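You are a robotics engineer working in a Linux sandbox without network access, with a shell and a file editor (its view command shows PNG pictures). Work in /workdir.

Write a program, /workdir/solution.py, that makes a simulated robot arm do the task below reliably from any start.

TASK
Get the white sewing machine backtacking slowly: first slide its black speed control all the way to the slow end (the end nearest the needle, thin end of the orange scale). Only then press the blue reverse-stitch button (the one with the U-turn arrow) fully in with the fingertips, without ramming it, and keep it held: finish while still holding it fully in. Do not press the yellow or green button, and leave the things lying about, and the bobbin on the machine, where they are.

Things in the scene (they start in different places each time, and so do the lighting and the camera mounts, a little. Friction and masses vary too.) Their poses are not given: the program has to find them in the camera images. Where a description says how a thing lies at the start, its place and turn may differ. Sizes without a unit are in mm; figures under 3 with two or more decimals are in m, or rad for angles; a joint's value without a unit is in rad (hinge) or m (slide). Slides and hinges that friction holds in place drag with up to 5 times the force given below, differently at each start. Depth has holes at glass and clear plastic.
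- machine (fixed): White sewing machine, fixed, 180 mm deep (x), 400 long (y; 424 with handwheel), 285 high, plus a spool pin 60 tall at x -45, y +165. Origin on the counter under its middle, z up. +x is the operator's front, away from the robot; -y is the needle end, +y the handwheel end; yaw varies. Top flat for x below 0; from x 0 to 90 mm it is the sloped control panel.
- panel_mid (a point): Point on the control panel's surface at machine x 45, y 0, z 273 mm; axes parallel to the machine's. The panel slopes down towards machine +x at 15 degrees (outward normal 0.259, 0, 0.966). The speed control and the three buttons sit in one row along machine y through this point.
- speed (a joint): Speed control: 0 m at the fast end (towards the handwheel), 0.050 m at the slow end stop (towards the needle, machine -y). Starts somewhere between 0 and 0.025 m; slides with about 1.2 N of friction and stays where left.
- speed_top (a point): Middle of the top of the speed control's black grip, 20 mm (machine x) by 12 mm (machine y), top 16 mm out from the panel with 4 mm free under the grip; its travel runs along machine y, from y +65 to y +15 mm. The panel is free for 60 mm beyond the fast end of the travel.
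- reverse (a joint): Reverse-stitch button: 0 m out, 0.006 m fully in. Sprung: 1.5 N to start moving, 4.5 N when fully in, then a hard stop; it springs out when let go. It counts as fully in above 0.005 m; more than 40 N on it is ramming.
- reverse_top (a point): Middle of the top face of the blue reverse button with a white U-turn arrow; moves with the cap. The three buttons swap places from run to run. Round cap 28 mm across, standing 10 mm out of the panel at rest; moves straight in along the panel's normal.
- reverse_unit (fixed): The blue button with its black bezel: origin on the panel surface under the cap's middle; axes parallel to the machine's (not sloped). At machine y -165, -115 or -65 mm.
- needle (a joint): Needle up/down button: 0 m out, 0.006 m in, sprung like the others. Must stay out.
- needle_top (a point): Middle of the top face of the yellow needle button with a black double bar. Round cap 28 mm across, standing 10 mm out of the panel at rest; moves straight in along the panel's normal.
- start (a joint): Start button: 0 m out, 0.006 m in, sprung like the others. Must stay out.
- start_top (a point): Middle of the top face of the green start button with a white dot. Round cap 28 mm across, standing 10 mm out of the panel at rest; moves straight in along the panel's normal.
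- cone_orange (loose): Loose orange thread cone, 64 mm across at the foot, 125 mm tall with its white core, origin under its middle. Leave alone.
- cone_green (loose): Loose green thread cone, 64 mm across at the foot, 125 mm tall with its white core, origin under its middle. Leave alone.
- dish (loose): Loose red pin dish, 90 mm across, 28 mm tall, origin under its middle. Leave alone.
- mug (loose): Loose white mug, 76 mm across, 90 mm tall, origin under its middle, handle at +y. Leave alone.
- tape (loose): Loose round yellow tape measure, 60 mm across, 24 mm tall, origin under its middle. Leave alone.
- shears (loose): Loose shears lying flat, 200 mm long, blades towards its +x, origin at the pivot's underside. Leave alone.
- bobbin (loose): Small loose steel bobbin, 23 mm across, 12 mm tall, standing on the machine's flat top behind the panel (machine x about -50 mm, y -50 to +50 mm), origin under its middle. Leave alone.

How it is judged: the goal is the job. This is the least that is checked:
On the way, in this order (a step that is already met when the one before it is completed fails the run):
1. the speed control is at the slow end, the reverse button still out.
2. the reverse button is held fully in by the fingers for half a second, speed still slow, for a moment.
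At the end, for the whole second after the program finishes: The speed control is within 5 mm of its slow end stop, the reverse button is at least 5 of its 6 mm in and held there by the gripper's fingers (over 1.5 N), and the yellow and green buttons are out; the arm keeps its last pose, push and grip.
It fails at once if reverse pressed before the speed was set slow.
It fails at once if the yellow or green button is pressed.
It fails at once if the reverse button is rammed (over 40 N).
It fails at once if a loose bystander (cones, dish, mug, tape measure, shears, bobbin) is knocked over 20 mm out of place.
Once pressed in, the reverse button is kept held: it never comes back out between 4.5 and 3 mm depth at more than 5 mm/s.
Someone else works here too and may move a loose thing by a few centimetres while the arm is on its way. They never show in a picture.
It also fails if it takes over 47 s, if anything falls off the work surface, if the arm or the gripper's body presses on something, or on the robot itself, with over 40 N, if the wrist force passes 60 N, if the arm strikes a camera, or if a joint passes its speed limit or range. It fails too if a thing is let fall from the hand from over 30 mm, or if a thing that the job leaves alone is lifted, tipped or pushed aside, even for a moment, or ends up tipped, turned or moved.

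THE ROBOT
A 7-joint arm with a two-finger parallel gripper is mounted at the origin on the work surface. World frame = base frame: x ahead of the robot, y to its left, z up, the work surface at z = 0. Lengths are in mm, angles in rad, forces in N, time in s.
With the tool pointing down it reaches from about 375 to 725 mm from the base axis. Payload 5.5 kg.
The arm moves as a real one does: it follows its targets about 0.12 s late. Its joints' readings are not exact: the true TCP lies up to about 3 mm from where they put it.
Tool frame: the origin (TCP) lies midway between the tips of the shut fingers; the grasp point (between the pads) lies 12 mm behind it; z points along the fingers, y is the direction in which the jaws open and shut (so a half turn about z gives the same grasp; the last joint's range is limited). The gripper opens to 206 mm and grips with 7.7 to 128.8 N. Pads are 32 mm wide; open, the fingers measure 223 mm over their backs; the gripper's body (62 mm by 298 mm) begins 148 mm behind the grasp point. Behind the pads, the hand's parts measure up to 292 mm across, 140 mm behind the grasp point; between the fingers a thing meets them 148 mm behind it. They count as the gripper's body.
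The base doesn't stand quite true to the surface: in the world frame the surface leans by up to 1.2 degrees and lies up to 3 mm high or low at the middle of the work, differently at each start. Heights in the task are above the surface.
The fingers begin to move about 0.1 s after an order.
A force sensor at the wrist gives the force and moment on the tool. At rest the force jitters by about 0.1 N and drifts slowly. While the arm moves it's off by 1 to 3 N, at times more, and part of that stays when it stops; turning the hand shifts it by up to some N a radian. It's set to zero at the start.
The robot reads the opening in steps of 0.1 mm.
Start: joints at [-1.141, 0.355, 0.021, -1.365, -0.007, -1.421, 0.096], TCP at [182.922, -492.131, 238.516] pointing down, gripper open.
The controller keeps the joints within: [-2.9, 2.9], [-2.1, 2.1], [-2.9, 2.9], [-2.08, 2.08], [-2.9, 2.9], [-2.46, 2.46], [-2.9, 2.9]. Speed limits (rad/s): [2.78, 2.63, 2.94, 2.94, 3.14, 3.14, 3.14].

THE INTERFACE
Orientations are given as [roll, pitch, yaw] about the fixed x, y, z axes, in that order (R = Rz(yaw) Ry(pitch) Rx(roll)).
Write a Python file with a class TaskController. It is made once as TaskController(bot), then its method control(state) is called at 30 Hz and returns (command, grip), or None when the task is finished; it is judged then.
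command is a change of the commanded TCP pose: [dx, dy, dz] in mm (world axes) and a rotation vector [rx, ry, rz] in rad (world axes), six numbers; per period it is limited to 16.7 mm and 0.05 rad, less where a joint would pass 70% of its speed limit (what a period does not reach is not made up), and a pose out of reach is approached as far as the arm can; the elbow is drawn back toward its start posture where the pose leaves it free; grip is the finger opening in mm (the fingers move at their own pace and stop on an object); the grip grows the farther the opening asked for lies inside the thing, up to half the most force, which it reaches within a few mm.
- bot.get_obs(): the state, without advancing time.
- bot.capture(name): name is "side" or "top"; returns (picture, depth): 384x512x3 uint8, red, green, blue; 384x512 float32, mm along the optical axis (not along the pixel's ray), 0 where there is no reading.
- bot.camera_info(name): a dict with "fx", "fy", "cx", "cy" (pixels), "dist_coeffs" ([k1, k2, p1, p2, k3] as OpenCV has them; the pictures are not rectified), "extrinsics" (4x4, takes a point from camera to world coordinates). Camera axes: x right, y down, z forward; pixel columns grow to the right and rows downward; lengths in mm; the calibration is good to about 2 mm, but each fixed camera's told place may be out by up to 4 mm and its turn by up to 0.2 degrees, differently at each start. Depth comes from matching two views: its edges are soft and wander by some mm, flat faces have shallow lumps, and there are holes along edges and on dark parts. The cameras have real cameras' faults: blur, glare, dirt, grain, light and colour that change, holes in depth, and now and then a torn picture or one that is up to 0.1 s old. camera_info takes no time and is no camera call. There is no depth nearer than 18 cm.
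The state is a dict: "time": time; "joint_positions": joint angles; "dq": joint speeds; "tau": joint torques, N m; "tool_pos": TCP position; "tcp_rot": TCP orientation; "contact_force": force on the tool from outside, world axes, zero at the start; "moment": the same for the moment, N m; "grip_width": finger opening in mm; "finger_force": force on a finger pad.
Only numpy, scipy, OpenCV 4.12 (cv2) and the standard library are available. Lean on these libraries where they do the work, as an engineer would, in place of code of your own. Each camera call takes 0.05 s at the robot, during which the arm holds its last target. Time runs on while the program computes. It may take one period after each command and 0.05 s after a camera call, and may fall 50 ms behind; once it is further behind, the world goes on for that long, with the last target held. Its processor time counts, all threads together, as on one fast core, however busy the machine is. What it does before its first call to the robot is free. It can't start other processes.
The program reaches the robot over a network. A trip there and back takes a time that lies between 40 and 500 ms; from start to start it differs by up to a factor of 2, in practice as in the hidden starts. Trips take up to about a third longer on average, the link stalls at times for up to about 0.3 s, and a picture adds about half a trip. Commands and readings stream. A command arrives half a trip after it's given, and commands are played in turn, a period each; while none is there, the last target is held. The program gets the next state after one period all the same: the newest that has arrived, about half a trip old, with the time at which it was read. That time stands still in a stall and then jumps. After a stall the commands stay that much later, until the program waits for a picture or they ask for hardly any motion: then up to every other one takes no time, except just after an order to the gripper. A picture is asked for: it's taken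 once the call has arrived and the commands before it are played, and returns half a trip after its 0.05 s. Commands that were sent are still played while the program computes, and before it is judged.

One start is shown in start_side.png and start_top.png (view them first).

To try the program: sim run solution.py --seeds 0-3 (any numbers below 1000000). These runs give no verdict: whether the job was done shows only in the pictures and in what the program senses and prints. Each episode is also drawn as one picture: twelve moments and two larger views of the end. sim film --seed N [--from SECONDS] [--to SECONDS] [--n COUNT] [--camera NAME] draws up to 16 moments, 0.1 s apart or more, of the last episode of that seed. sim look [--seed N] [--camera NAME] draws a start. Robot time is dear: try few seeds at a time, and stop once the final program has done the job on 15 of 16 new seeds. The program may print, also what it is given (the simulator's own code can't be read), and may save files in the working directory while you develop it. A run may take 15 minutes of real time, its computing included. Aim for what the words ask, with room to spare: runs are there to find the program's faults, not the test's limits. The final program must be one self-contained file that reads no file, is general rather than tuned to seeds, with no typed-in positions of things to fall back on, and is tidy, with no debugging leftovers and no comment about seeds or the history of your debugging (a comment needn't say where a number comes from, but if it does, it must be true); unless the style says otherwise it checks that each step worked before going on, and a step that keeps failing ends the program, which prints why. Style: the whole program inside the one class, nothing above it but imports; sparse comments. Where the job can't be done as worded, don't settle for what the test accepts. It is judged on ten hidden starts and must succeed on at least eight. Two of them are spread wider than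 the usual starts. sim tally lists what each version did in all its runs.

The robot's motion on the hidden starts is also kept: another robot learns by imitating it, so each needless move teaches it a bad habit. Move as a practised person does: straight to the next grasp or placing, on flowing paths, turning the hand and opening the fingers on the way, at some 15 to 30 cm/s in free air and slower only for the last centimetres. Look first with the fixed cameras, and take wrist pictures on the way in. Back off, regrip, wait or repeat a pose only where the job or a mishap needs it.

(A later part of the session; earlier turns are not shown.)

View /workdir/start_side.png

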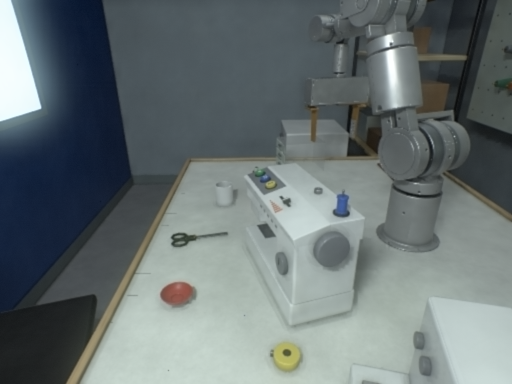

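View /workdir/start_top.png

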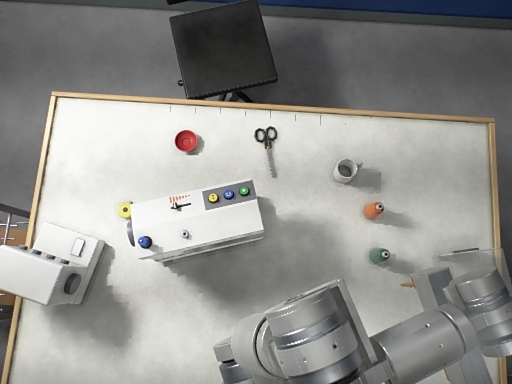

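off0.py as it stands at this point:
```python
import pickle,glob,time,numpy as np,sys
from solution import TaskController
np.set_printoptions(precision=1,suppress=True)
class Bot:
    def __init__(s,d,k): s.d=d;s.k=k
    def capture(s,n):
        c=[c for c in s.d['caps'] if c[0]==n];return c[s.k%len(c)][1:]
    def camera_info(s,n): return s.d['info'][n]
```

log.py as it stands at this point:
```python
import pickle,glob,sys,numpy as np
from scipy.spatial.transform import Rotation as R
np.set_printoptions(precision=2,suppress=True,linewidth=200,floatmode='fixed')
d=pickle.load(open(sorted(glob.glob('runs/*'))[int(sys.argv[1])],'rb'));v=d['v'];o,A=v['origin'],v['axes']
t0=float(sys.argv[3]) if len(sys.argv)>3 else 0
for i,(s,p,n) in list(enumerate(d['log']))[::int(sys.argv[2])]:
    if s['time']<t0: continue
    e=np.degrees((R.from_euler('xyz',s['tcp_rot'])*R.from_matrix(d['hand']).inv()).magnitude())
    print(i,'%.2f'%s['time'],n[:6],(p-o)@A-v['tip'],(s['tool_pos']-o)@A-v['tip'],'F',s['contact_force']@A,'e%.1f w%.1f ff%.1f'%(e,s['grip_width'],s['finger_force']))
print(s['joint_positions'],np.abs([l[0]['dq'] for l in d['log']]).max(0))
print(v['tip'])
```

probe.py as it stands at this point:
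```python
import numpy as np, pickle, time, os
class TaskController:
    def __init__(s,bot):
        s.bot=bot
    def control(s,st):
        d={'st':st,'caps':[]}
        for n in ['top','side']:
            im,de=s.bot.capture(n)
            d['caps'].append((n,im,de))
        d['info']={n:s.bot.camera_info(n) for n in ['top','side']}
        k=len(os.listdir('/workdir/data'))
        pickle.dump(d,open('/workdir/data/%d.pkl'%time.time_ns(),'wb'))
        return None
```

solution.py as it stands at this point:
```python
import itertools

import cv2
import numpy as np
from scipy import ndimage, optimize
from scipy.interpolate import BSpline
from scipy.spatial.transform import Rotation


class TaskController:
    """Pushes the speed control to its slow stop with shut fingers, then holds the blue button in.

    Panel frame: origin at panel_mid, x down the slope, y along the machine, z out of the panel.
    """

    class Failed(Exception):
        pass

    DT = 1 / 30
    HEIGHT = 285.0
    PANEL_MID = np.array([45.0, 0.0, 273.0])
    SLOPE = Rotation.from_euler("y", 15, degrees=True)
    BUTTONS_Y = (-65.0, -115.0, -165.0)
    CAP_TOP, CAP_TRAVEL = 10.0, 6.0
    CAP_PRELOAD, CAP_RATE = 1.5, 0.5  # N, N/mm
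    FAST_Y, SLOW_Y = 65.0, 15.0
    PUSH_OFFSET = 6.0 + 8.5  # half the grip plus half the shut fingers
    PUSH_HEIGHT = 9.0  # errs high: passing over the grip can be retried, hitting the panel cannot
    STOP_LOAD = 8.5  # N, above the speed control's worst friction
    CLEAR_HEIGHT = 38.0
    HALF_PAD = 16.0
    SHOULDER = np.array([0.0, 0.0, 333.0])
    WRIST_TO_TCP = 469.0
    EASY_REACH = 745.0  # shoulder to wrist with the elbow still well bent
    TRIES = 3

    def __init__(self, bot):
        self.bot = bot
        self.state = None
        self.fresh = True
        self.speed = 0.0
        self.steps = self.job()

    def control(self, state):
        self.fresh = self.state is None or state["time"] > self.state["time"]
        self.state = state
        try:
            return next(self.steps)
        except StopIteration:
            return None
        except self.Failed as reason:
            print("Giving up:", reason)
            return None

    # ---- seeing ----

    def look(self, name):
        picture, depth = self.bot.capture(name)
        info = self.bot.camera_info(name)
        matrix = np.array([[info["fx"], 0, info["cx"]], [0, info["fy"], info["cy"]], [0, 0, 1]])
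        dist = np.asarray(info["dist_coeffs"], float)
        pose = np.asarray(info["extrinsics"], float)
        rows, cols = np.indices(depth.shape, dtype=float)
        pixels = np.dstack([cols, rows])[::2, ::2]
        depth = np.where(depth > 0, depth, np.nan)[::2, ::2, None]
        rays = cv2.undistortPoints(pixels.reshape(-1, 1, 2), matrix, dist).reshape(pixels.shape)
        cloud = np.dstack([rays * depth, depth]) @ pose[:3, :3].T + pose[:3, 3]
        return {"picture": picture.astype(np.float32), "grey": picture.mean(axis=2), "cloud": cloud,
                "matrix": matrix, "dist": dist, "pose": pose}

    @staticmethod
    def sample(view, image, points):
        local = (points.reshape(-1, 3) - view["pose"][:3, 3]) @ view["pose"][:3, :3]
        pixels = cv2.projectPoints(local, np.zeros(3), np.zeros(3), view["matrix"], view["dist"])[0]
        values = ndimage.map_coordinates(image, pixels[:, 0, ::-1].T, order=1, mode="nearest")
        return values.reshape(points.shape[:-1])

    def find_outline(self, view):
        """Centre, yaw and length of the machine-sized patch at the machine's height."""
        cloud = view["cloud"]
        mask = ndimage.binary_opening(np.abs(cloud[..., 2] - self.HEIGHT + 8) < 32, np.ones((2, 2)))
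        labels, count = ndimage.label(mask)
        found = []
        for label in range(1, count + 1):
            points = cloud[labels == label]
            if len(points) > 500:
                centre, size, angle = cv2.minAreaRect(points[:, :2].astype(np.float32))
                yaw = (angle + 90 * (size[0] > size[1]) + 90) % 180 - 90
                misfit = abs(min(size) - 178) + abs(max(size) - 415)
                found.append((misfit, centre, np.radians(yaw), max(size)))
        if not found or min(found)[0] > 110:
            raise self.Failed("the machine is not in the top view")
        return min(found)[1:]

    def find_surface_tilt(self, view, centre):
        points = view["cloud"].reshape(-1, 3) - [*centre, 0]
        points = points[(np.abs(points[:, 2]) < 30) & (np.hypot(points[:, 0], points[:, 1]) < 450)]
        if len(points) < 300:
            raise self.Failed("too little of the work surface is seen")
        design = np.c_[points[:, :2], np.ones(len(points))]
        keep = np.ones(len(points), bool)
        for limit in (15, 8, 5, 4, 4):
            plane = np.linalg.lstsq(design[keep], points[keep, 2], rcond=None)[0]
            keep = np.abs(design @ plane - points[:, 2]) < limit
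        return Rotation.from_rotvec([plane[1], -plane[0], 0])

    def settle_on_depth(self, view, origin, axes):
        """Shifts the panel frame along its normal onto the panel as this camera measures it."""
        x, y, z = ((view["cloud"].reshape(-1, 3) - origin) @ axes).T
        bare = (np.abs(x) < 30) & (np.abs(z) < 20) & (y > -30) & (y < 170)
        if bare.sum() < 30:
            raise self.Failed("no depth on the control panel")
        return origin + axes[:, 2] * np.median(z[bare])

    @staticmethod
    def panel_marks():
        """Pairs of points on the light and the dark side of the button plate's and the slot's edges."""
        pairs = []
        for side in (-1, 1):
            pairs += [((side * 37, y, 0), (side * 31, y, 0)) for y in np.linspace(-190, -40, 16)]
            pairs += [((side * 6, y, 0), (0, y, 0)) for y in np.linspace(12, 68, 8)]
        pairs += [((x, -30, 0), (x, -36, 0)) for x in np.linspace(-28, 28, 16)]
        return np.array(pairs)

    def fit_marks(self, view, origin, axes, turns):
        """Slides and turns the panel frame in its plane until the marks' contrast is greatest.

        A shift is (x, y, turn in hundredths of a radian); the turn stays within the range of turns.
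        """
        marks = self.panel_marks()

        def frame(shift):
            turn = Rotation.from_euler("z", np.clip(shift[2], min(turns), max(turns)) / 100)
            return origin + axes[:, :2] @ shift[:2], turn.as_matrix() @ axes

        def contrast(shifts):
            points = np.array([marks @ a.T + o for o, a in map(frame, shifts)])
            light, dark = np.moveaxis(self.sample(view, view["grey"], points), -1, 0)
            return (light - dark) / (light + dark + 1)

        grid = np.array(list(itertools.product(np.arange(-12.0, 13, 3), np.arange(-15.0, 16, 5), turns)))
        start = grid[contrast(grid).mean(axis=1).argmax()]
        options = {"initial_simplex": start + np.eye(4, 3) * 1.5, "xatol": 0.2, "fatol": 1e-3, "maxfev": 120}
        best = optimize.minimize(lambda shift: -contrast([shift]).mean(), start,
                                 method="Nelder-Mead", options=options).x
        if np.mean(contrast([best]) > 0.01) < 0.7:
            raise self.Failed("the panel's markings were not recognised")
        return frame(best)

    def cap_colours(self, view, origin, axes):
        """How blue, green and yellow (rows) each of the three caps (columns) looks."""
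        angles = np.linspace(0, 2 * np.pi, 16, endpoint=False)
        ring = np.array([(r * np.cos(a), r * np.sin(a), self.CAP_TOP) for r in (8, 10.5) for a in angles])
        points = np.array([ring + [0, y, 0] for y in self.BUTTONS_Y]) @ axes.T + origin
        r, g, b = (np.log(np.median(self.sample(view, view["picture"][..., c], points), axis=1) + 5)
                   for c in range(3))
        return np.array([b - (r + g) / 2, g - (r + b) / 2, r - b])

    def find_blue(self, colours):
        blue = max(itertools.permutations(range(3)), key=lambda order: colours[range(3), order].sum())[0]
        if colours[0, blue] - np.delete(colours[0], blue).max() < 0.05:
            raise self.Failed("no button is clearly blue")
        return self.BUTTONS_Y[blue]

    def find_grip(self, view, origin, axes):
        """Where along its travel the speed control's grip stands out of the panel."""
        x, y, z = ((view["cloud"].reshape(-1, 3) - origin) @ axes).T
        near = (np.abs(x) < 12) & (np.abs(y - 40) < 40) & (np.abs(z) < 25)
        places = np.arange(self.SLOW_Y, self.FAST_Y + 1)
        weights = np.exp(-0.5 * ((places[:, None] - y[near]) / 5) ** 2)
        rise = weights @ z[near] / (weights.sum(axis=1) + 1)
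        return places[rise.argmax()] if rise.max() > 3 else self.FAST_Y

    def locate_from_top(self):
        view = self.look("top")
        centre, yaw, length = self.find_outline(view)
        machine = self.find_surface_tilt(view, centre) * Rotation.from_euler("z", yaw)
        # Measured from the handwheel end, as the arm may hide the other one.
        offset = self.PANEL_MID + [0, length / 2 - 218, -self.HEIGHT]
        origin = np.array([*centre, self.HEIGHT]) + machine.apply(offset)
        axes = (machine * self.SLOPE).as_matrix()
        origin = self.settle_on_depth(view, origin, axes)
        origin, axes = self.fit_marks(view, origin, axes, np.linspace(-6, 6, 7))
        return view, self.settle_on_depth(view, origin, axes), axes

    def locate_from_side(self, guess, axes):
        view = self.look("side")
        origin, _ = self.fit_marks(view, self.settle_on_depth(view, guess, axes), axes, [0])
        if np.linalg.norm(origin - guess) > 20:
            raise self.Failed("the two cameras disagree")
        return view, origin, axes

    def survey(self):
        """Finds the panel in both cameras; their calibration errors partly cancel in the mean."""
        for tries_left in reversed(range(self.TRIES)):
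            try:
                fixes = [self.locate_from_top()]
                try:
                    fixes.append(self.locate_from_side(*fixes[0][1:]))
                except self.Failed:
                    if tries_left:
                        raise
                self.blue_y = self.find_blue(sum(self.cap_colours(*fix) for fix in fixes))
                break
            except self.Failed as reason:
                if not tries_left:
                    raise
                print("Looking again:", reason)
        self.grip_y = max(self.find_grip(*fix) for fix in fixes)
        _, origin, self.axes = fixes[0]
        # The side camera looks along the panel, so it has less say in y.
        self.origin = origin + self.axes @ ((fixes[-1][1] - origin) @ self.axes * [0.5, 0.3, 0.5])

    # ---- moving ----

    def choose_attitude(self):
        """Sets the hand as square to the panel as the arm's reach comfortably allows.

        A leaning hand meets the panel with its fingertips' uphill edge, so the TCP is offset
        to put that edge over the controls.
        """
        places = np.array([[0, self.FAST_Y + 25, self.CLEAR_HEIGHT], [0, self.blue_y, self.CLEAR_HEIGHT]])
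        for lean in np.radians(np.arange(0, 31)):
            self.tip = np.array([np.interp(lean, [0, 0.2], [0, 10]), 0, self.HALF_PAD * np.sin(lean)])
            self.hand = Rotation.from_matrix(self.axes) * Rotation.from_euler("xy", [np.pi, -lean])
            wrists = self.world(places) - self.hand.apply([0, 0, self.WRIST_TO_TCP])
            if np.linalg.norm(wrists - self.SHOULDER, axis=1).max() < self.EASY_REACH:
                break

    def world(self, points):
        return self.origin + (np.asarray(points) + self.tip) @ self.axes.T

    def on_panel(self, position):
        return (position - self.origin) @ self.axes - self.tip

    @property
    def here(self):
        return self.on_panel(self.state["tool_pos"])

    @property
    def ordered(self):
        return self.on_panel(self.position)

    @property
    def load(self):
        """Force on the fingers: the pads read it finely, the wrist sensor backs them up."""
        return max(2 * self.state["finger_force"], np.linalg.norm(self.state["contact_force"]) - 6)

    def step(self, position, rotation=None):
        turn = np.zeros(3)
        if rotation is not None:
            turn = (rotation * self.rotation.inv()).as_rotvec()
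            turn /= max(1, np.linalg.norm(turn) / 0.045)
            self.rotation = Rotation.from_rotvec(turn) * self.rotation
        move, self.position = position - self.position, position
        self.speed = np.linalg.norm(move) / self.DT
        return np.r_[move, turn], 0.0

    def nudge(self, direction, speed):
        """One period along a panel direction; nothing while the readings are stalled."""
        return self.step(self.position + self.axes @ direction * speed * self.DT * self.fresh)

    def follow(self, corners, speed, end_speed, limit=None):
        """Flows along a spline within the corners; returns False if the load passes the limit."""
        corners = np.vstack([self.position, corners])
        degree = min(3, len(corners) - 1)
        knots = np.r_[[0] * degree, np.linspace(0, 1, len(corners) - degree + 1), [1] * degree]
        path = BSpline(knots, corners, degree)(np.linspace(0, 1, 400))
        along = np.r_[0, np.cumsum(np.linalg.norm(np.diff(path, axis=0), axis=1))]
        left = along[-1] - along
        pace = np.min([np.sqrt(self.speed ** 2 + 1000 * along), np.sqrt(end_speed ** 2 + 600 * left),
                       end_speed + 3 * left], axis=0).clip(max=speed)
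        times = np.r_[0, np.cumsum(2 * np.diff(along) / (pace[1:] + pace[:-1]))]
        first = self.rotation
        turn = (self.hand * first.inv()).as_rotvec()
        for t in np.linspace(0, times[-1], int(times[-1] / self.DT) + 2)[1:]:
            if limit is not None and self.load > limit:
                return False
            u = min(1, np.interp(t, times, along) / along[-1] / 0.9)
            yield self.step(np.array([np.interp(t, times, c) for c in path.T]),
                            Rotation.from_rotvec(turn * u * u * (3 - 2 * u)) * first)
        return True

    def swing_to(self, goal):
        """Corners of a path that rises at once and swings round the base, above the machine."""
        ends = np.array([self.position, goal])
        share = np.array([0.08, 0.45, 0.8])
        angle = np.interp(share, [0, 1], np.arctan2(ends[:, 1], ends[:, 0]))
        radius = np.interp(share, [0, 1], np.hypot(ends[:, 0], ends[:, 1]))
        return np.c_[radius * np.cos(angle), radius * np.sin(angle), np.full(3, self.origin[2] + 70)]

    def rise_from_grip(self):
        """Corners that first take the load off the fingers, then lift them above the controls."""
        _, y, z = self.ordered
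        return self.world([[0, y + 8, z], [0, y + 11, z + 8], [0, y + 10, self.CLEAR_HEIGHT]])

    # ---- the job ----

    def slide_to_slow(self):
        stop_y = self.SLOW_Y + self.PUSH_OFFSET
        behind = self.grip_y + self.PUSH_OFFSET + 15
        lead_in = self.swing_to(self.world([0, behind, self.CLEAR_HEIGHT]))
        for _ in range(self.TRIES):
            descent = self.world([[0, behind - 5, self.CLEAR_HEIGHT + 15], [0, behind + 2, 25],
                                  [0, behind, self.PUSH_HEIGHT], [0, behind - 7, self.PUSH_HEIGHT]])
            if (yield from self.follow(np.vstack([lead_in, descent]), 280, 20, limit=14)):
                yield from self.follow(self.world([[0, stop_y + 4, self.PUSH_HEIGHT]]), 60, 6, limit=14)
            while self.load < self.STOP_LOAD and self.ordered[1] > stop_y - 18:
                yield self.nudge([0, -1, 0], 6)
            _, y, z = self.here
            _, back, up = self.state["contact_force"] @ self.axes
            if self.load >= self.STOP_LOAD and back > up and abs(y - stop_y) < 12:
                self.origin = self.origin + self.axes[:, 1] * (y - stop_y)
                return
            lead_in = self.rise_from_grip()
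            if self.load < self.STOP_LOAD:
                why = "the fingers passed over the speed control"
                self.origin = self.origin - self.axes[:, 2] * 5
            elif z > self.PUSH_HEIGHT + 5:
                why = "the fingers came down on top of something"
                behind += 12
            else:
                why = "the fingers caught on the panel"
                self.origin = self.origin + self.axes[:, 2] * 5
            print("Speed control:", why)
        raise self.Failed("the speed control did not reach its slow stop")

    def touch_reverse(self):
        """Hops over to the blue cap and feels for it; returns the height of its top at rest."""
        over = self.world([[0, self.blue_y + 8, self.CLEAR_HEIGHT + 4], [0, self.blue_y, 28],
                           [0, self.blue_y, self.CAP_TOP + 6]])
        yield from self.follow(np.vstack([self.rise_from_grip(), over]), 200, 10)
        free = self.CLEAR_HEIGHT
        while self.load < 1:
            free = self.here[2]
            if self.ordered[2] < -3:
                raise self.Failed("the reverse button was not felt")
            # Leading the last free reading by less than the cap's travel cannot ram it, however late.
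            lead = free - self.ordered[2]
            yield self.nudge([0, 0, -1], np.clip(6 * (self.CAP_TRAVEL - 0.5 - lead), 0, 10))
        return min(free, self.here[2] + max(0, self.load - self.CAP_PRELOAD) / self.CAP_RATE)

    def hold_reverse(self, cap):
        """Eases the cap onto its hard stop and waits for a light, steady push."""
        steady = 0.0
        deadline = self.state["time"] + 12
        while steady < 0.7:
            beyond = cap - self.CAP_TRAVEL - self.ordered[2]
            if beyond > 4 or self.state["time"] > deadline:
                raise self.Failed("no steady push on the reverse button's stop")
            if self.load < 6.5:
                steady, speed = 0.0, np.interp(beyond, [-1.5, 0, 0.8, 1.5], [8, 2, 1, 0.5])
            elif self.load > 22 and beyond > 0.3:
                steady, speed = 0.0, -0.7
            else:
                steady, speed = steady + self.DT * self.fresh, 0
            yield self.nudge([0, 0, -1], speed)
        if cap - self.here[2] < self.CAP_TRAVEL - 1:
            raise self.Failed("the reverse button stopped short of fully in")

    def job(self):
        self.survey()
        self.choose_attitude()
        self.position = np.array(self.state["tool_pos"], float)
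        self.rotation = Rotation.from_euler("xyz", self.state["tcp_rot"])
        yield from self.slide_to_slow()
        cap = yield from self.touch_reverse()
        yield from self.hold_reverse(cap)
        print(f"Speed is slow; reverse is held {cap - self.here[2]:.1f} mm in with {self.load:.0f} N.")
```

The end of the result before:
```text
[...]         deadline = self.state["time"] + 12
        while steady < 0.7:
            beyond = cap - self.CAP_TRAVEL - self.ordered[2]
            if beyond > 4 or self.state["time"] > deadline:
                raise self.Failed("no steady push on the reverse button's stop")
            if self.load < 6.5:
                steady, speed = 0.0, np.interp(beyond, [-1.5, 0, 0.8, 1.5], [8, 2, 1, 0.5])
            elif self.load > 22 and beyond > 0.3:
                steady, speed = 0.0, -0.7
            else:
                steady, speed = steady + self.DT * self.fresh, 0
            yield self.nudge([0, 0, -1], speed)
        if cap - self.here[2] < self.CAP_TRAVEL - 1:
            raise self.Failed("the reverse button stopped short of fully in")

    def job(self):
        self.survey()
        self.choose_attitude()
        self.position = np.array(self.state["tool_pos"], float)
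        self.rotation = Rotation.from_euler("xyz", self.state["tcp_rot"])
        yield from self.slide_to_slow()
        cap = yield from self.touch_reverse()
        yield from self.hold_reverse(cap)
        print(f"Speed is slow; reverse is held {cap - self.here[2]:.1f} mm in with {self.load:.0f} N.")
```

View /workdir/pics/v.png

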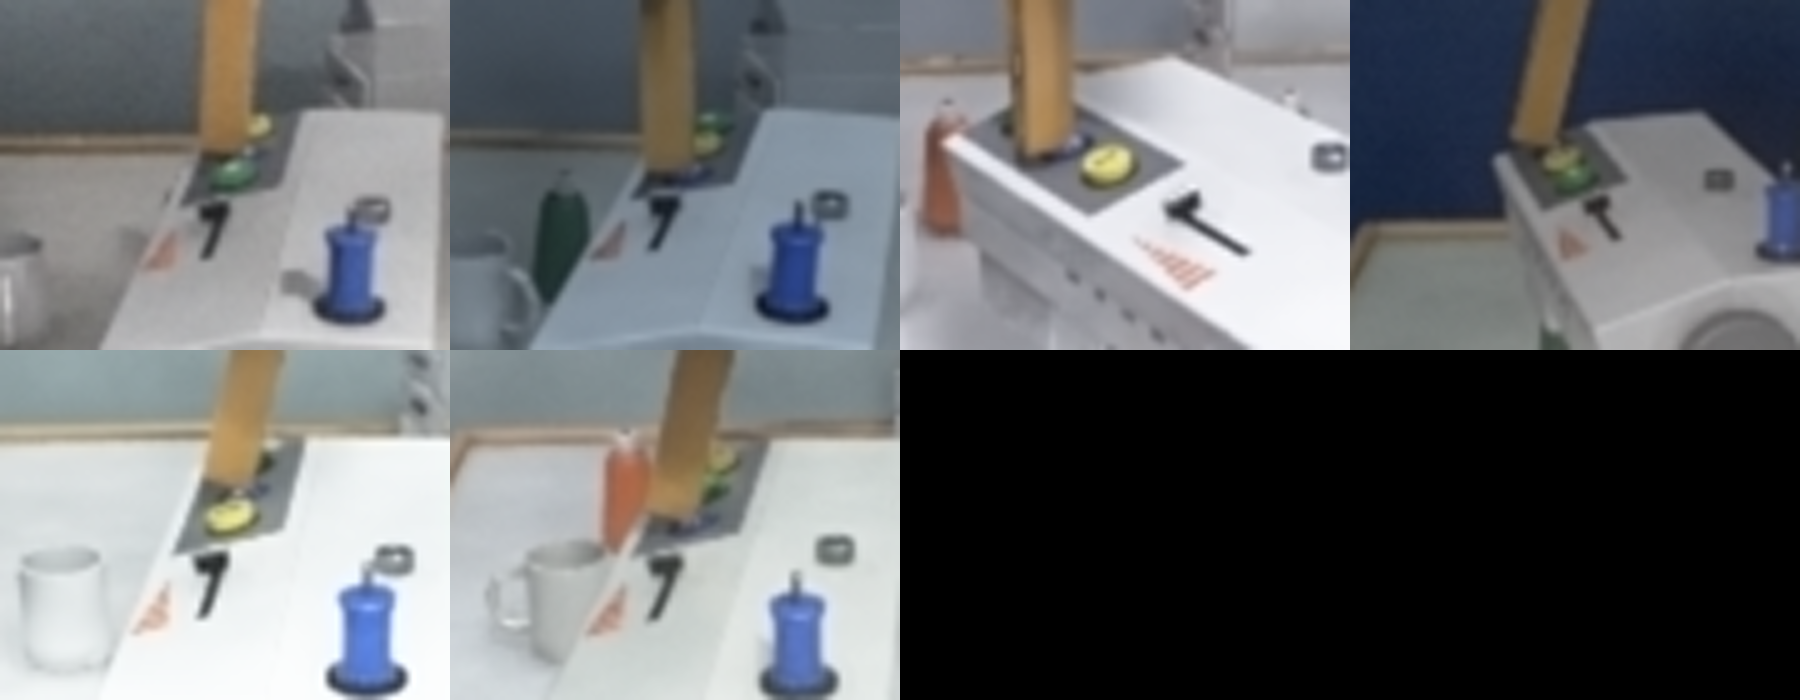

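```bash
cd /workdir; cat > err.py <<'E'
import pickle,glob,numpy as np
from solution import TaskController as T
from off0 import Bot
np.set_printoptions(precision=1,suppress=True)
for f in sorted(glob.glob('runs/*'))[1:]:
    d=pickle.load(open(f,'rb'));c=T(Bot(d,0));c.survey();v=d['v'];L=d['log']
    F=np.array([l[0]['contact_force'] for l in L])@v['axes'];ff=np.array([2*l[0]['finger_force'] for l in L]);i=np.argmax(ff>=8.5)
    print('y err %.1f'%((v['origin']-c.origin)@c.axes[:,1]),'free-air wrist max %.1f'%np.linalg.norm(F[ff==0],axis=1).max(),'at stop',F[i],'longest stall %.2f'%np.diff([l[0]['time'] for l in L[2:]]).max())
E
python3 err.py
python3 - <<'E'
s=open('/workdir/solution.py').read()
s=s.replace('''            _, back, up = self.state["contact_force"] @ self.axes
''','').replace(" and back > up and"," and").replace('''["contact_force"]) - 6)''','''["contact_force"]) - 12)''')
s=s.replace("the wrist sensor backs them up","the wrist (less its drift) backs them up")
s=s.replace("[8, 2, 1, 0.5]","[8, 2, 1.2, 0.8]").replace("beyond > 4 or","beyond > 5 or")
s=s.replace("# errs high: passing over the grip can be retried, hitting the panel cannot","# errs high: passing over the grip is harmless, hitting the panel is not")
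s=s.replace('''        self.speed = 0.0
''','''        self.speed = 0.0
        self.position = self.rotation = None  # the commanded TCP pose
        self.origin = self.axes = None  # the panel frame
        self.blue_y = self.grip_y = self.hand = self.tip = None
''')
open('/workdir/solution.py','w').write(s)
E
sim run solution.py --seeds 200-207
```

```text
y err -0.2 free-air wrist max 3.8 at stop [ 5.6  7.7 -5.6] longest stall 0.09
y err -3.5 free-air wrist max 5.4 at stop [-4.3  6.3  4.4] longest stall 0.26
y err 1.0 free-air wrist max 4.1 at stop [ 3.4 11.4  5.1] longest stall 0.05
y err 0.2 free-air wrist max 3.4 at stop [-4.2  8.4  3.4] longest stall 0.29
y err -4.2 free-air wrist max 5.1 at stop [-7.1  7.7  4.4] longest stall 0.09
y err -0.3 free-air wrist max 5.0 at stop [2.8 8.1 2.7] longest stall 0.29
y err 3.5 free-air wrist max 5.7 at stop [-3.7 10.4  4.7] longest stall 0.05
y err -1.6 free-air wrist max 4.2 at stop [-2.9  6.8  4.5] longest stall 0.14
y err -1.6 free-air wrist max 4.8 at stop [-1.3  8.5  1.6] longest stall 0.15
y err -9.0 free-air wrist max 5.2 at stop [ 3.7 10.6  2.9] longest stall 0.04
y err -1.8 free-air wrist max 4.2 at stop [-2.5  9.2  3.4] longest stall 0.04
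y err -5.5 free-air wrist max 5.3 at stop [-6.5  7.7  3. ] longest stall 0.28
seed 200: ran (13.08 s, 0.06 s of it while the program computed)
  peaks (forces smoothed over 0.04 s; joint_speed as a share of its limit): {'wrist_N': 13.52, 'joint_speed': 0.17}
  printed:
    Speed is slow; reverse is held 6.2 mm in with 7 N.
seed 201: ran (14.42 s, 0.06 s of it while the program computed)
  peaks (forces smoothed over 0.04 s; joint_speed as a share of its limit): {'wrist_N': 19.0, 'joint_speed': 0.17}
  printed:
    Speed is slow; reverse is held 6.2 mm in with 12 N.
seed 202: ran (13.11 s, 0.11 s of it while the program computed)
  peaks (forces smoothed over 0.04 s; joint_speed as a share of its limit): {'wrist_N': 15.16, 'joint_speed': 0.18}
  printed:
    Speed is slow; reverse is held 6.0 mm in with 10 N.
seed 203: ran (12.73 s, 0.11 s of it while the program computed)
  peaks (forces smoothed over 0.04 s; joint_speed as a share of its limit): {'wrist_N': 17.8, 'joint_speed': 0.18}
  printed:
    Speed is slow; reverse is held 6.0 mm in with 10 N.
seed 204: ran (12.79 s, 0.07 s of it while the program computed)
  peaks (forces smoothed over 0.04 s; joint_speed as a share of its limit): {'wrist_N': 17.11, 'joint_speed': 0.17}
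  printed:
    Speed is slow; reverse is held 6.0 mm in with 10 N.
seed 205: ran (13.82 s)
  peaks (forces smoothed over 0.04 s; joint_speed as a share of its limit): {'wrist_N': 18.98, 'joint_speed': 0.17}
  printed:
    Speed is slow; reverse is held 6.0 mm in with 10 N.
seed 206: ran (13.56 s, 0.09 s of it while the program computed)
  peaks (forces smoothed over 0.04 s; joint_speed as a share of its limit): {'wrist_N': 14.18, 'joint_speed': 0.17}
  printed:
    Speed is slow; reverse is held 6.0 mm in with 9 N.
seed 207: ran (13.75 s, 0.07 s of it while the program computed)
  peaks (forces smoothed over 0.04 s; joint_speed as a share of its limit): {'wrist_N': 15.32, 'joint_speed': 0.18}
  printed:
    Speed is slow; reverse is held 6.2 mm in with 9 N.
seed 200 drawn, picture: /workdir/pics/film_48_200.png
seed 201 drawn, picture: /workdir/pics/film_48_201.png
seed 202 drawn, picture: /workdir/pics/film_48_202.png
seed 203 drawn, picture: /workdir/pics/film_48_203.png
seed 204 drawn, picture: /workdir/pics/film_48_204.png
seed 205 drawn, picture: /workdir/pics/film_48_205.png
seed 206 drawn, picture: /workdir/pics/film_48_206.png
seed 207 drawn, picture: /workdir/pics/film_48_207.png
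8 run
```

```bash
cd /workdir; cat > err2.py <<'E'
import pickle,glob,numpy as np
from solution import TaskController as T
from off0 import Bot
np.set_printoptions(precision=1,suppress=True)
for f in sorted(glob.glob('runs/*'))[1:]:
    d=pickle.load(open(f,'rb'));c=T(Bot(d,0));v=d['v'];a=c.locate_from_top();b=c.locate_from_side(*a[1:]);L=d['log']
    z=(L[-1][0]['tool_pos']-v['origin'])@v['axes']-v['tip'];tr=v['origin']+v['axes'][:,2]*(z[2]-3.8)
    print('lean %.0f'%np.degrees(np.arcsin(v['tip'][2]/16)),'top',((tr-a[1])@a[2])[1:],'side',((tr-b[1])@a[2])[1:],'dx %.1f'%((b[1]-a[1])@a[2][:,0]))
E
python3 err2.py; sim film --seed 103 --from 6 --to 14 --n 6 --camera side
```

```text
lean 16 top [-0.8  1.6] side [1.4 1.6] dx 0.0
lean 25 top [-3.3  6. ] side [-4.   2.1] dx -2.1
lean 4 top [0.2 0.2] side [ 2.8 -1.2] dx 9.6
lean 15 top [-0.2 -1.4] side [1.3 0.9] dx 0.0
lean 12 top [-4.6  1.6] side [-3.3  2.5] dx -3.9
lean 16 top [-0.8 -1.4] side [0.7 0.8] dx 0.0
lean 18 top [4.7 0.1] side [0.8 2. ] dx 5.0
lean 12 top [-2.7  5. ] side [ 0.9 -1. ] dx -2.8
lean 15 top [-3.6  1.1] side [ 3.  -1.2] dx -7.4
lean 30 top [-9.2 -0.5] side [-8.6 -3.4] dx -1.9
lean 29 top [-2.8  2.9] side [ 0.4 -1. ] dx 1.8
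lean 29 top [-7.1  0.3] side [-1.8 -0.1] dx -4.7
picture: /workdir/pics/part_0_103.png
```

View /workdir/pics/part_0_103.png

```bash
cd /workdir; python3 log.py -3 4 4.2 | head -40
```

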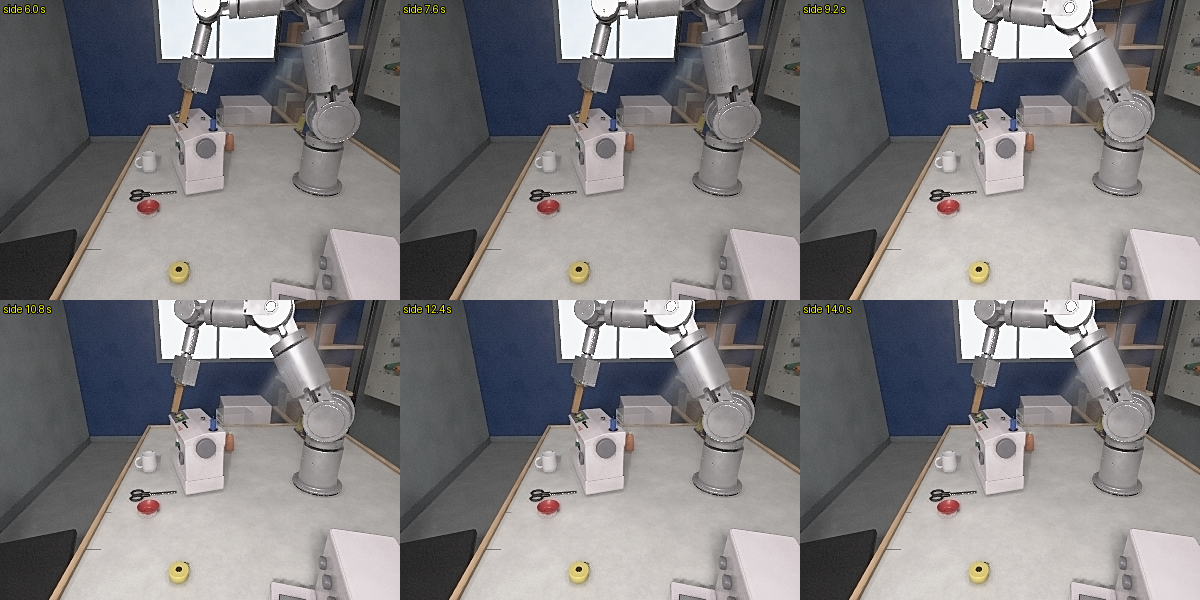

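```text
112 4.21 follow [-0.00 68.13  9.00] [-1.66 80.36  7.36] F [-0.80  1.75 -0.38] e0.2 w0.4 ff0.0
116 4.34 follow [ 0.00 60.18  9.00] [-0.36 75.82  7.84] F [-1.19  1.54 -0.25] e0.0 w0.4 ff0.0
120 4.47 follow [-0.00 53.73  9.00] [ 2.70 68.62 10.88] F [ 0.03  0.86 -0.02] e0.4 w0.4 ff0.0
124 4.61 follow [-0.00 49.40  9.00] [ 2.18 62.12 10.41] F [-0.74  1.78  0.17] e0.3 w0.4 ff0.0
128 4.73 follow [-0.00 46.48  9.00] [ 1.67 55.82  9.87] F [0.40 7.30 3.23] e0.2 w0.4 ff3.0
132 4.88 follow [-0.00 44.53  9.00] [ 1.53 50.76  9.94] F [3.46 7.28 0.67] e0.2 w0.4 ff2.9
136 5.01 follow [-0.00 43.21  9.00] [ 1.39 46.79  9.95] F [4.93 7.19 0.29] e0.2 w0.4 ff2.8
140 5.13 slide_ [-0.00 42.32  9.00] [ 0.81 43.27  9.85] F [4.42 7.02 0.61] e0.3 w0.4 ff2.9
144 5.27 slide_ [ 0.00 41.52  9.00] [ 0.29 40.60  9.74] F [5.11 7.22 1.29] e0.4 w0.4 ff2.8
148 5.40 slide_ [ 0.00 40.72  9.00] [ 0.29 39.65  9.74] F [4.93 7.27 1.05] e0.4 w0.4 ff2.8
152 5.54 slide_ [ 0.00 39.92  9.00] [ 0.29 38.91  9.75] F [4.82 7.31 0.98] e0.4 w0.4 ff2.8
156 5.67 slide_ [ 0.00 39.12  9.00] [ 0.28 38.13  9.74] F [4.92 7.19 0.88] e0.4 w0.4 ff2.8
160 5.81 slide_ [ 0.00 38.32  9.00] [ 0.28 37.33  9.74] F [4.90 7.19 0.97] e0.4 w0.4 ff2.8
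164 5.94 slide_ [ 0.00 37.52  9.00] [ 0.27 36.53  9.74] F [4.54 7.48 1.30] e0.4 w0.4 ff2.8
168 6.08 slide_ [ 0.00 36.72  9.00] [ 0.27 35.73  9.73] F [4.69 7.14 1.00] e0.4 w0.4 ff2.8
172 6.21 slide_ [ 0.00 35.92  9.00] [ 0.26 34.93  9.73] F [4.56 7.09 1.28] e0.4 w0.4 ff2.8
176 6.34 slide_ [ 0.00 35.12  9.00] [ 0.26 34.13  9.73] F [4.87 7.16 0.83] e0.4 w0.4 ff2.8
180 6.47 slide_ [ 0.00 34.32  9.00] [ 0.26 33.33  9.73] F [4.92 7.37 1.22] e0.4 w0.4 ff2.8
184 6.61 slide_ [ 0.00 33.52  9.00] [ 0.25 32.53  9.72] F [4.53 7.03 1.02] e0.4 w0.4 ff2.8
188 6.74 slide_ [ 0.00 32.72  9.00] [ 0.25 31.73  9.72] F [4.51 6.87 1.01] e0.4 w0.4 ff2.8
192 6.88 slide_ [ 0.00 31.92  9.00] [ 0.25 30.93  9.71] F [4.70 7.35 1.11] e0.4 w0.4 ff2.8
196 7.01 slide_ [ 0.00 31.12  9.00] [ 0.24 30.13  9.72] F [5.05 7.05 0.92] e0.4 w0.4 ff2.8
200 7.14 slide_ [ 0.00 30.32  9.00] [ 0.25 29.52  9.70] F [4.18 9.29 2.10] e0.4 w0.4 ff4.0
204 7.28 follow [ 0.00 33.13  9.23] [ 0.29 29.47  9.67] F [ 2.94 11.90  3.40] e0.3 w0.4 ff5.2
208 7.41 follow [-0.00 40.05 17.30] [ 0.33 29.41  9.64] F [ 1.71 13.90  4.73] e0.4 w0.4 ff6.4
212 7.54 follow [-0.00 28.43 31.02] [ 0.46 30.63  9.72] F [-0.91  0.50  0.44] e0.4 w0.4 ff0.0
216 7.67 follow [ 0.00  2.77 35.71] [-2.59 37.88 11.16] F [-0.79  3.05 -3.34] e0.7 w0.4 ff0.0
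220 7.81 follow [ -0.00 -23.45  37.80] [-1.84 30.22 31.06] F [-1.09  3.84  2.78] e0.2 w0.4 ff0.0
224 7.94 follow [  0.00 -49.73  38.91] [ 0.07  3.13 41.44] F [-0.30  1.58  1.91] e0.6 w0.4 ff0.0
228 8.07 follow [ -0.00 -76.02  39.33] [ -1.62 -25.16  40.50] F [-1.34  1.42 -0.59] e0.4 w0.4 ff0.0
232 8.21 follow [   0.00 -102.32   39.04] [ -2.12 -51.48  40.70] F [-1.31  0.84  0.19] e0.4 w0.4 ff0.0
236 8.34 follow [   0.00 -126.82   37.78] [ -1.64 -76.96  41.61] F [-1.30  1.62 -0.15] e0.3 w0.4 ff0.0
240 8.47 follow [  -0.00 -143.88   35.57] [  -0.53 -101.31   41.69] F [-0.27  1.59  0.83] e0.2 w0.4 ff0.0
244 8.61 follow [  -0.00 -154.99   32.33] [  -0.15 -126.22   40.60] F [-1.09  0.73  0.64] e0.3 w0.4 ff0.0
248 8.74 follow [   0.00 -161.42   27.99] [   0.08 -144.34   38.12] F [-0.55  0.55  0.28] e0.3 w0.4 ff0.0
252 8.88 follow [  -0.00 -164.05   23.47] [   0.23 -154.79   33.76] F [-0.56  0.97  0.02] e0.1 w0.4 ff0.0
256 9.01 follow [   0.00 -164.79   20.00] [  -0.77 -160.12   28.56] F [-0.53  1.02  0.24] e0.1 w0.4 ff0.0
260 9.14 follow [  -0.00 -164.97   17.62] [  -0.97 -164.03   25.70] F [-0.67  1.74  0.10] e0.1 w0.4 ff0.0
264 9.28 follow [   0.00 -165.00   16.00] [  -0.81 -164.71   19.83] F [-0.32  1.69 -0.32] e0.1 w0.4 ff0.0
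268 9.41 touch_ [  -0.00 -165.00   14.67] [  -0.70 -165.01   15.66] F [-0.65  2.17 -0.67] e0.2 w0.4 ff0.0
```

```bash
cd /workdir; python3 - <<'E'
s=open('solution.py').read()
s=s.replace("self.ordered[1] > stop_y - 18","self.ordered[1] > stop_y - 24").replace("abs(y - stop_y) < 12:","y < stop_y + 12:")
s=s.replace('''                self.origin = self.origin + self.axes[:, 1] * (y - stop_y)
''','''                # The felt stop and the cameras share the say on where the buttons are.
                self.origin = self.origin + self.axes[:, 1] * (y - stop_y) / 2
''')
open('solution.py','w').write(s)
E
sim run solution.py --seeds 300-307 | grep -v -e drawn -e printed; sim run solution.py --seeds 308-315 | grep -v -e drawn -e printed
python3 - <<'E'
import cv2,glob,numpy as np
ims=[]
for s in range(300,316):
    im=cv2.imread(glob.glob(f'/workdir/pics/film_*_{s}.png')[0])[675:,600:]
    c=cv2.resize(im[120:300,180:420],None,fx=2,fy=2,interpolation=cv2.INTER_CUBIC);cv2.putText(c,str(s),(5,20),0,.7,(0,255,255),2);ims.append(c)
cv2.imwrite('/workdir/pics/v.png',np.vstack([np.hstack(ims[i:i+4]) for i in range(0,16,4)]))
E
```

View /workdir/pics/v.png

```text
seed 300: ran (11.67 s, 0.1 s of it while the program computed)
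  peaks (forces smoothed over 0.04 s; joint_speed as a share of its limit): {'wrist_N': 13.71, 'joint_speed': 0.16}
    Speed is slow; reverse is held 6.0 mm in with 9 N.
seed 301: ran (14.05 s, 0.07 s of it while the program computed)
  peaks (forces smoothed over 0.04 s; joint_speed as a share of its limit): {'wrist_N': 16.39, 'joint_speed': 0.18}
    Speed is slow; reverse is held 6.3 mm in with 9 N.
seed 302: ran (13.21 s, 0.06 s of it while the program computed)
  peaks (forces smoothed over 0.04 s; joint_speed as a share of its limit): {'wrist_N': 16.26, 'joint_speed': 0.17}
    Speed is slow; reverse is held 6.5 mm in with 16 N.
seed 303: ran (13.29 s, 0.09 s of it while the program computed)
  peaks (forces smoothed over 0.04 s; joint_speed as a share of its limit): {'wrist_N': 14.65, 'joint_speed': 0.17}
    Speed is slow; reverse is held 6.2 mm in with 8 N.
seed 304: ran (14.62 s)
  peaks (forces smoothed over 0.04 s; joint_speed as a share of its limit): {'wrist_N': 21.11, 'joint_speed': 0.17}
    Speed is slow; reverse is held 6.4 mm in with 12 N.
seed 305: ran (13.54 s, 0.08 s of it while the program computed)
  peaks (forces smoothed over 0.04 s; joint_speed as a share of its limit): {'wrist_N': 14.5, 'joint_speed': 0.18}
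    Speed is slow; reverse is held 6.0 mm in with 10 N.
seed 306: ran (13.14 s)
  peaks (forces smoothed over 0.04 s; joint_speed as a share of its limit): {'wrist_N': 15.85, 'joint_speed': 0.18}
    Speed is slow; reverse is held 6.1 mm in with 8 N.
seed 307: ran (13.08 s, 0.07 s of it while the program computed)
  peaks (forces smoothed over 0.04 s; joint_speed as a share of its limit): {'wrist_N': 16.54, 'joint_speed': 0.17}
    Speed is slow; reverse is held 6.2 mm in with 9 N.
8 run
seed 308: ran (13.65 s, 0.07 s of it while the program computed)
  peaks (forces smoothed over 0.04 s; joint_speed as a share of its limit): {'wrist_N': 13.88, 'joint_speed': 0.17}
    Speed is slow; reverse is held 6.1 mm in with 9 N.
seed 309: ran (12.11 s, 0.06 s of it while the program computed)
  peaks (forces smoothed over 0.04 s; joint_speed as a share of its limit): {'wrist_N': 12.55, 'joint_speed': 0.18}
    Speed is slow; reverse is held 6.1 mm in with 7 N.
seed 310: ran (13.91 s)
  peaks (forces smoothed over 0.04 s; joint_speed as a share of its limit): {'wrist_N': 18.96, 'joint_speed': 0.17}
    Speed is slow; reverse is held 6.3 mm in with 12 N.
seed 311: ran (13.92 s, 0.16 s of it while the program computed)
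  peaks (forces smoothed over 0.04 s; joint_speed as a share of its limit): {'wrist_N': 14.14, 'joint_speed': 0.18}
    Speed is slow; reverse is held 6.3 mm in with 8 N.
seed 312: ran (12.72 s, 0.06 s of it while the program computed)
  peaks (forces smoothed over 0.04 s; joint_speed as a share of its limit): {'wrist_N': 17.51, 'joint_speed': 0.17}
    Speed is slow; reverse is held 6.3 mm in with 17 N.
seed 313: ran (13.15 s, 0.06 s of it while the program computed)
  peaks (forces smoothed over 0.04 s; joint_speed as a share of its limit): {'wrist_N': 15.61, 'joint_speed': 0.18}
    Speed is slow; reverse is held 6.0 mm in with 9 N.
seed 314: ran (13.12 s, 0.06 s of it while the program computed)
  peaks (forces smoothed over 0.04 s; joint_speed as a share of its limit): {'wrist_N': 17.68, 'joint_speed': 0.18}
    Speed is slow; reverse is held 6.2 mm in with 9 N.
seed 315: ran (12.66 s, 0.08 s of it while the program computed)
  peaks (forces smoothed over 0.04 s; joint_speed as a share of its limit): {'wrist_N': 15.73, 'joint_speed': 0.17}
    Speed is slow; reverse is held 6.1 mm in with 11 N.
8 run
```

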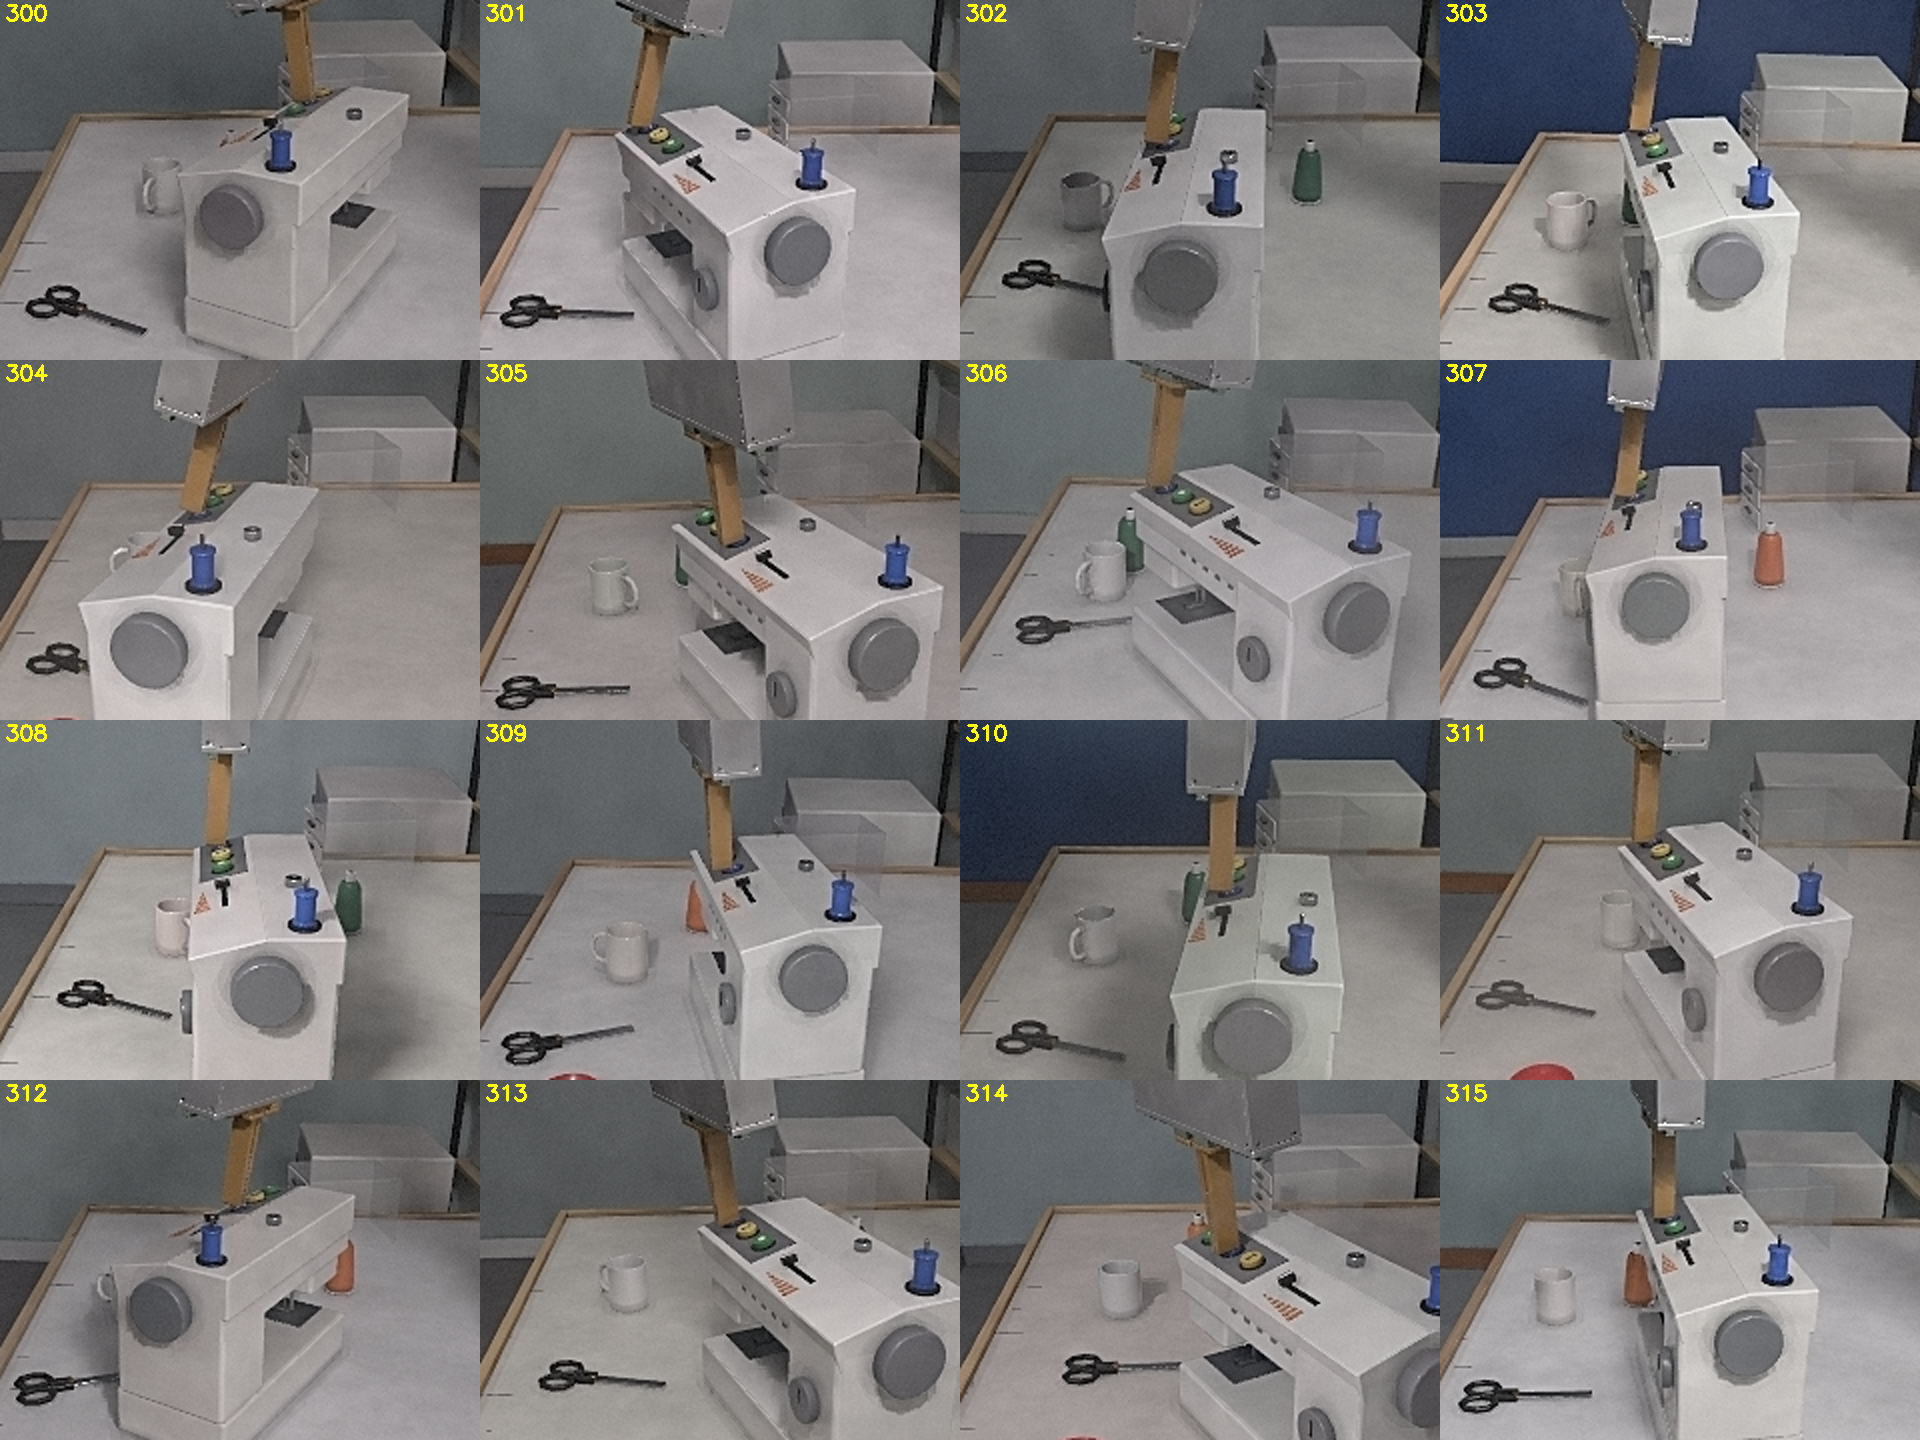

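```bash
cd /workdir; mkdir -p old; mv data/* old/; for s in 300 312; do sim run probe.py --seeds $s >/dev/null; done; cat > g.py <<'E'
import pickle,glob,numpy as np
from solution import TaskController as T
from off0 import Bot
np.set_printoptions(precision=1,suppress=True)
r=[]
for f in glob.glob('data/*')+glob.glob('old/*'):
    c=T(Bot(pickle.load(open(f,'rb')),0));a=c.locate_from_top();b=c.locate_from_side(*a[1:])
    v=b[0]['pose'][:3,3]-a[1];g=np.degrees(np.arcsin(v@a[2][:,2]/np.linalg.norm(v)))
    x,y,z=((b[0]['cloud'].reshape(-1,3)-b[1])@b[2]).T;n=((abs(x)<30)&(abs(z)<20)&(y>-30)&(y<170)).sum()
    fl=(x<-60)&(x>-110)&(abs(y)<130)&(abs(z)<50);zf=np.median((z*.966-x*.259)[fl])-12
    r.append((g,np.degrees(np.arctan2(-a[2][0,1],a[2][1,1])),n,*((b[1]-a[1])@a[2]),zf,c.find_grip(*a),c.find_grip(*b)))
print(np.array(sorted(r))[:10])
E
python3 g.py; sim tally | tail -15
```

```text
[[ 11.5 -30.3  53.   -0.    4.9  11.2  -0.9  56.   65. ]
 [ 11.9 -26.   51.    4.8  -1.7  -0.4   2.   48.   54. ]
 [ 12.5 -30.9  57.    0.6  -2.7   1.6   0.5  48.   42. ]
 [ 12.7 -19.3  62.   -1.5 -10.8  -6.5   1.   48.   56. ]
 [ 15.3  -5.2  79.    6.2  -4.1   3.4   0.1  54.   52. ]
 [ 15.4 -17.6 104.   -3.5  -2.2  -1.1   0.   63.   63. ]
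 [ 15.7 -16.2 111.   -4.5   2.4  -2.4  -0.3  42.   47. ]
 [ 16.7 -13.9  85.    9.6  -2.5   1.5   1.5  51.   43. ]
 [ 17.4 -18.8 137.   -6.3  -2.6   2.    1.4  45.   29. ]
 [ 18.   -2.7  84.    1.9   0.4  -0.3  -0.6  65.   53. ]]
version 1, probe.py: 6 runs, on seeds 0-5; peak wrist force 0 N, highest fall 0 mm, largest shift of a thing to be left alone 0 mm
version 2, dev.py: 1 runs, on seeds 2; peak wrist force 33 N, highest fall 0 mm, largest shift of a thing to be left alone 0 mm
version 3, dev.py: 1 runs, on seeds 5; peak wrist force 22 N, highest fall 0 mm, largest shift of a thing to be left alone 0 mm
version 4, probe.py: 22 runs, on seeds 10-29,300,312; peak wrist force 0 N, highest fall 0 mm, largest shift of a thing to be left alone 0 mm
version 5, dev.py: 4 runs, on seeds 0,11,18,22; peak wrist force 29 N, highest fall 0 mm, largest shift of a thing to be left alone 0 mm
version 6, dev2.py: 1 runs, on seeds 22; peak wrist force 19 N, highest fall 0 mm, largest shift of a thing to be left alone 0 mm
version 7, dev2.py: 1 runs, on seeds 22; peak wrist force 60 N, highest fall 0 mm, largest shift of a thing to be left alone 0 mm
version 8, dev.py: 6 runs, on seeds 100-105; peak wrist force 19 N, highest fall 0 mm, largest shift of a thing to be left alone 0 mm
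version 9, solution.py: 8 runs, on seeds 200-207; peak wrist force 19 N, highest fall 0 mm, largest shift of a thing to be left alone 0 mm
version 10, solution.py as it stands: 16 runs, on seeds 300-315; peak wrist force 21 N, highest fall 0 mm, largest shift of a thing to be left alone 0 mm
```

```bash
cd /workdir; rm -rf data old runs __pycache__ probe.py dev.py dev2.py wrap.txt view.py view2.py v3.py off.py off0.py log.py fk.py clr.py summ.py err.py err2.py g.py; ls; python3 -B -c "import solution"
```

```text
pics
solution.py
start_side.png
start_top.png
```

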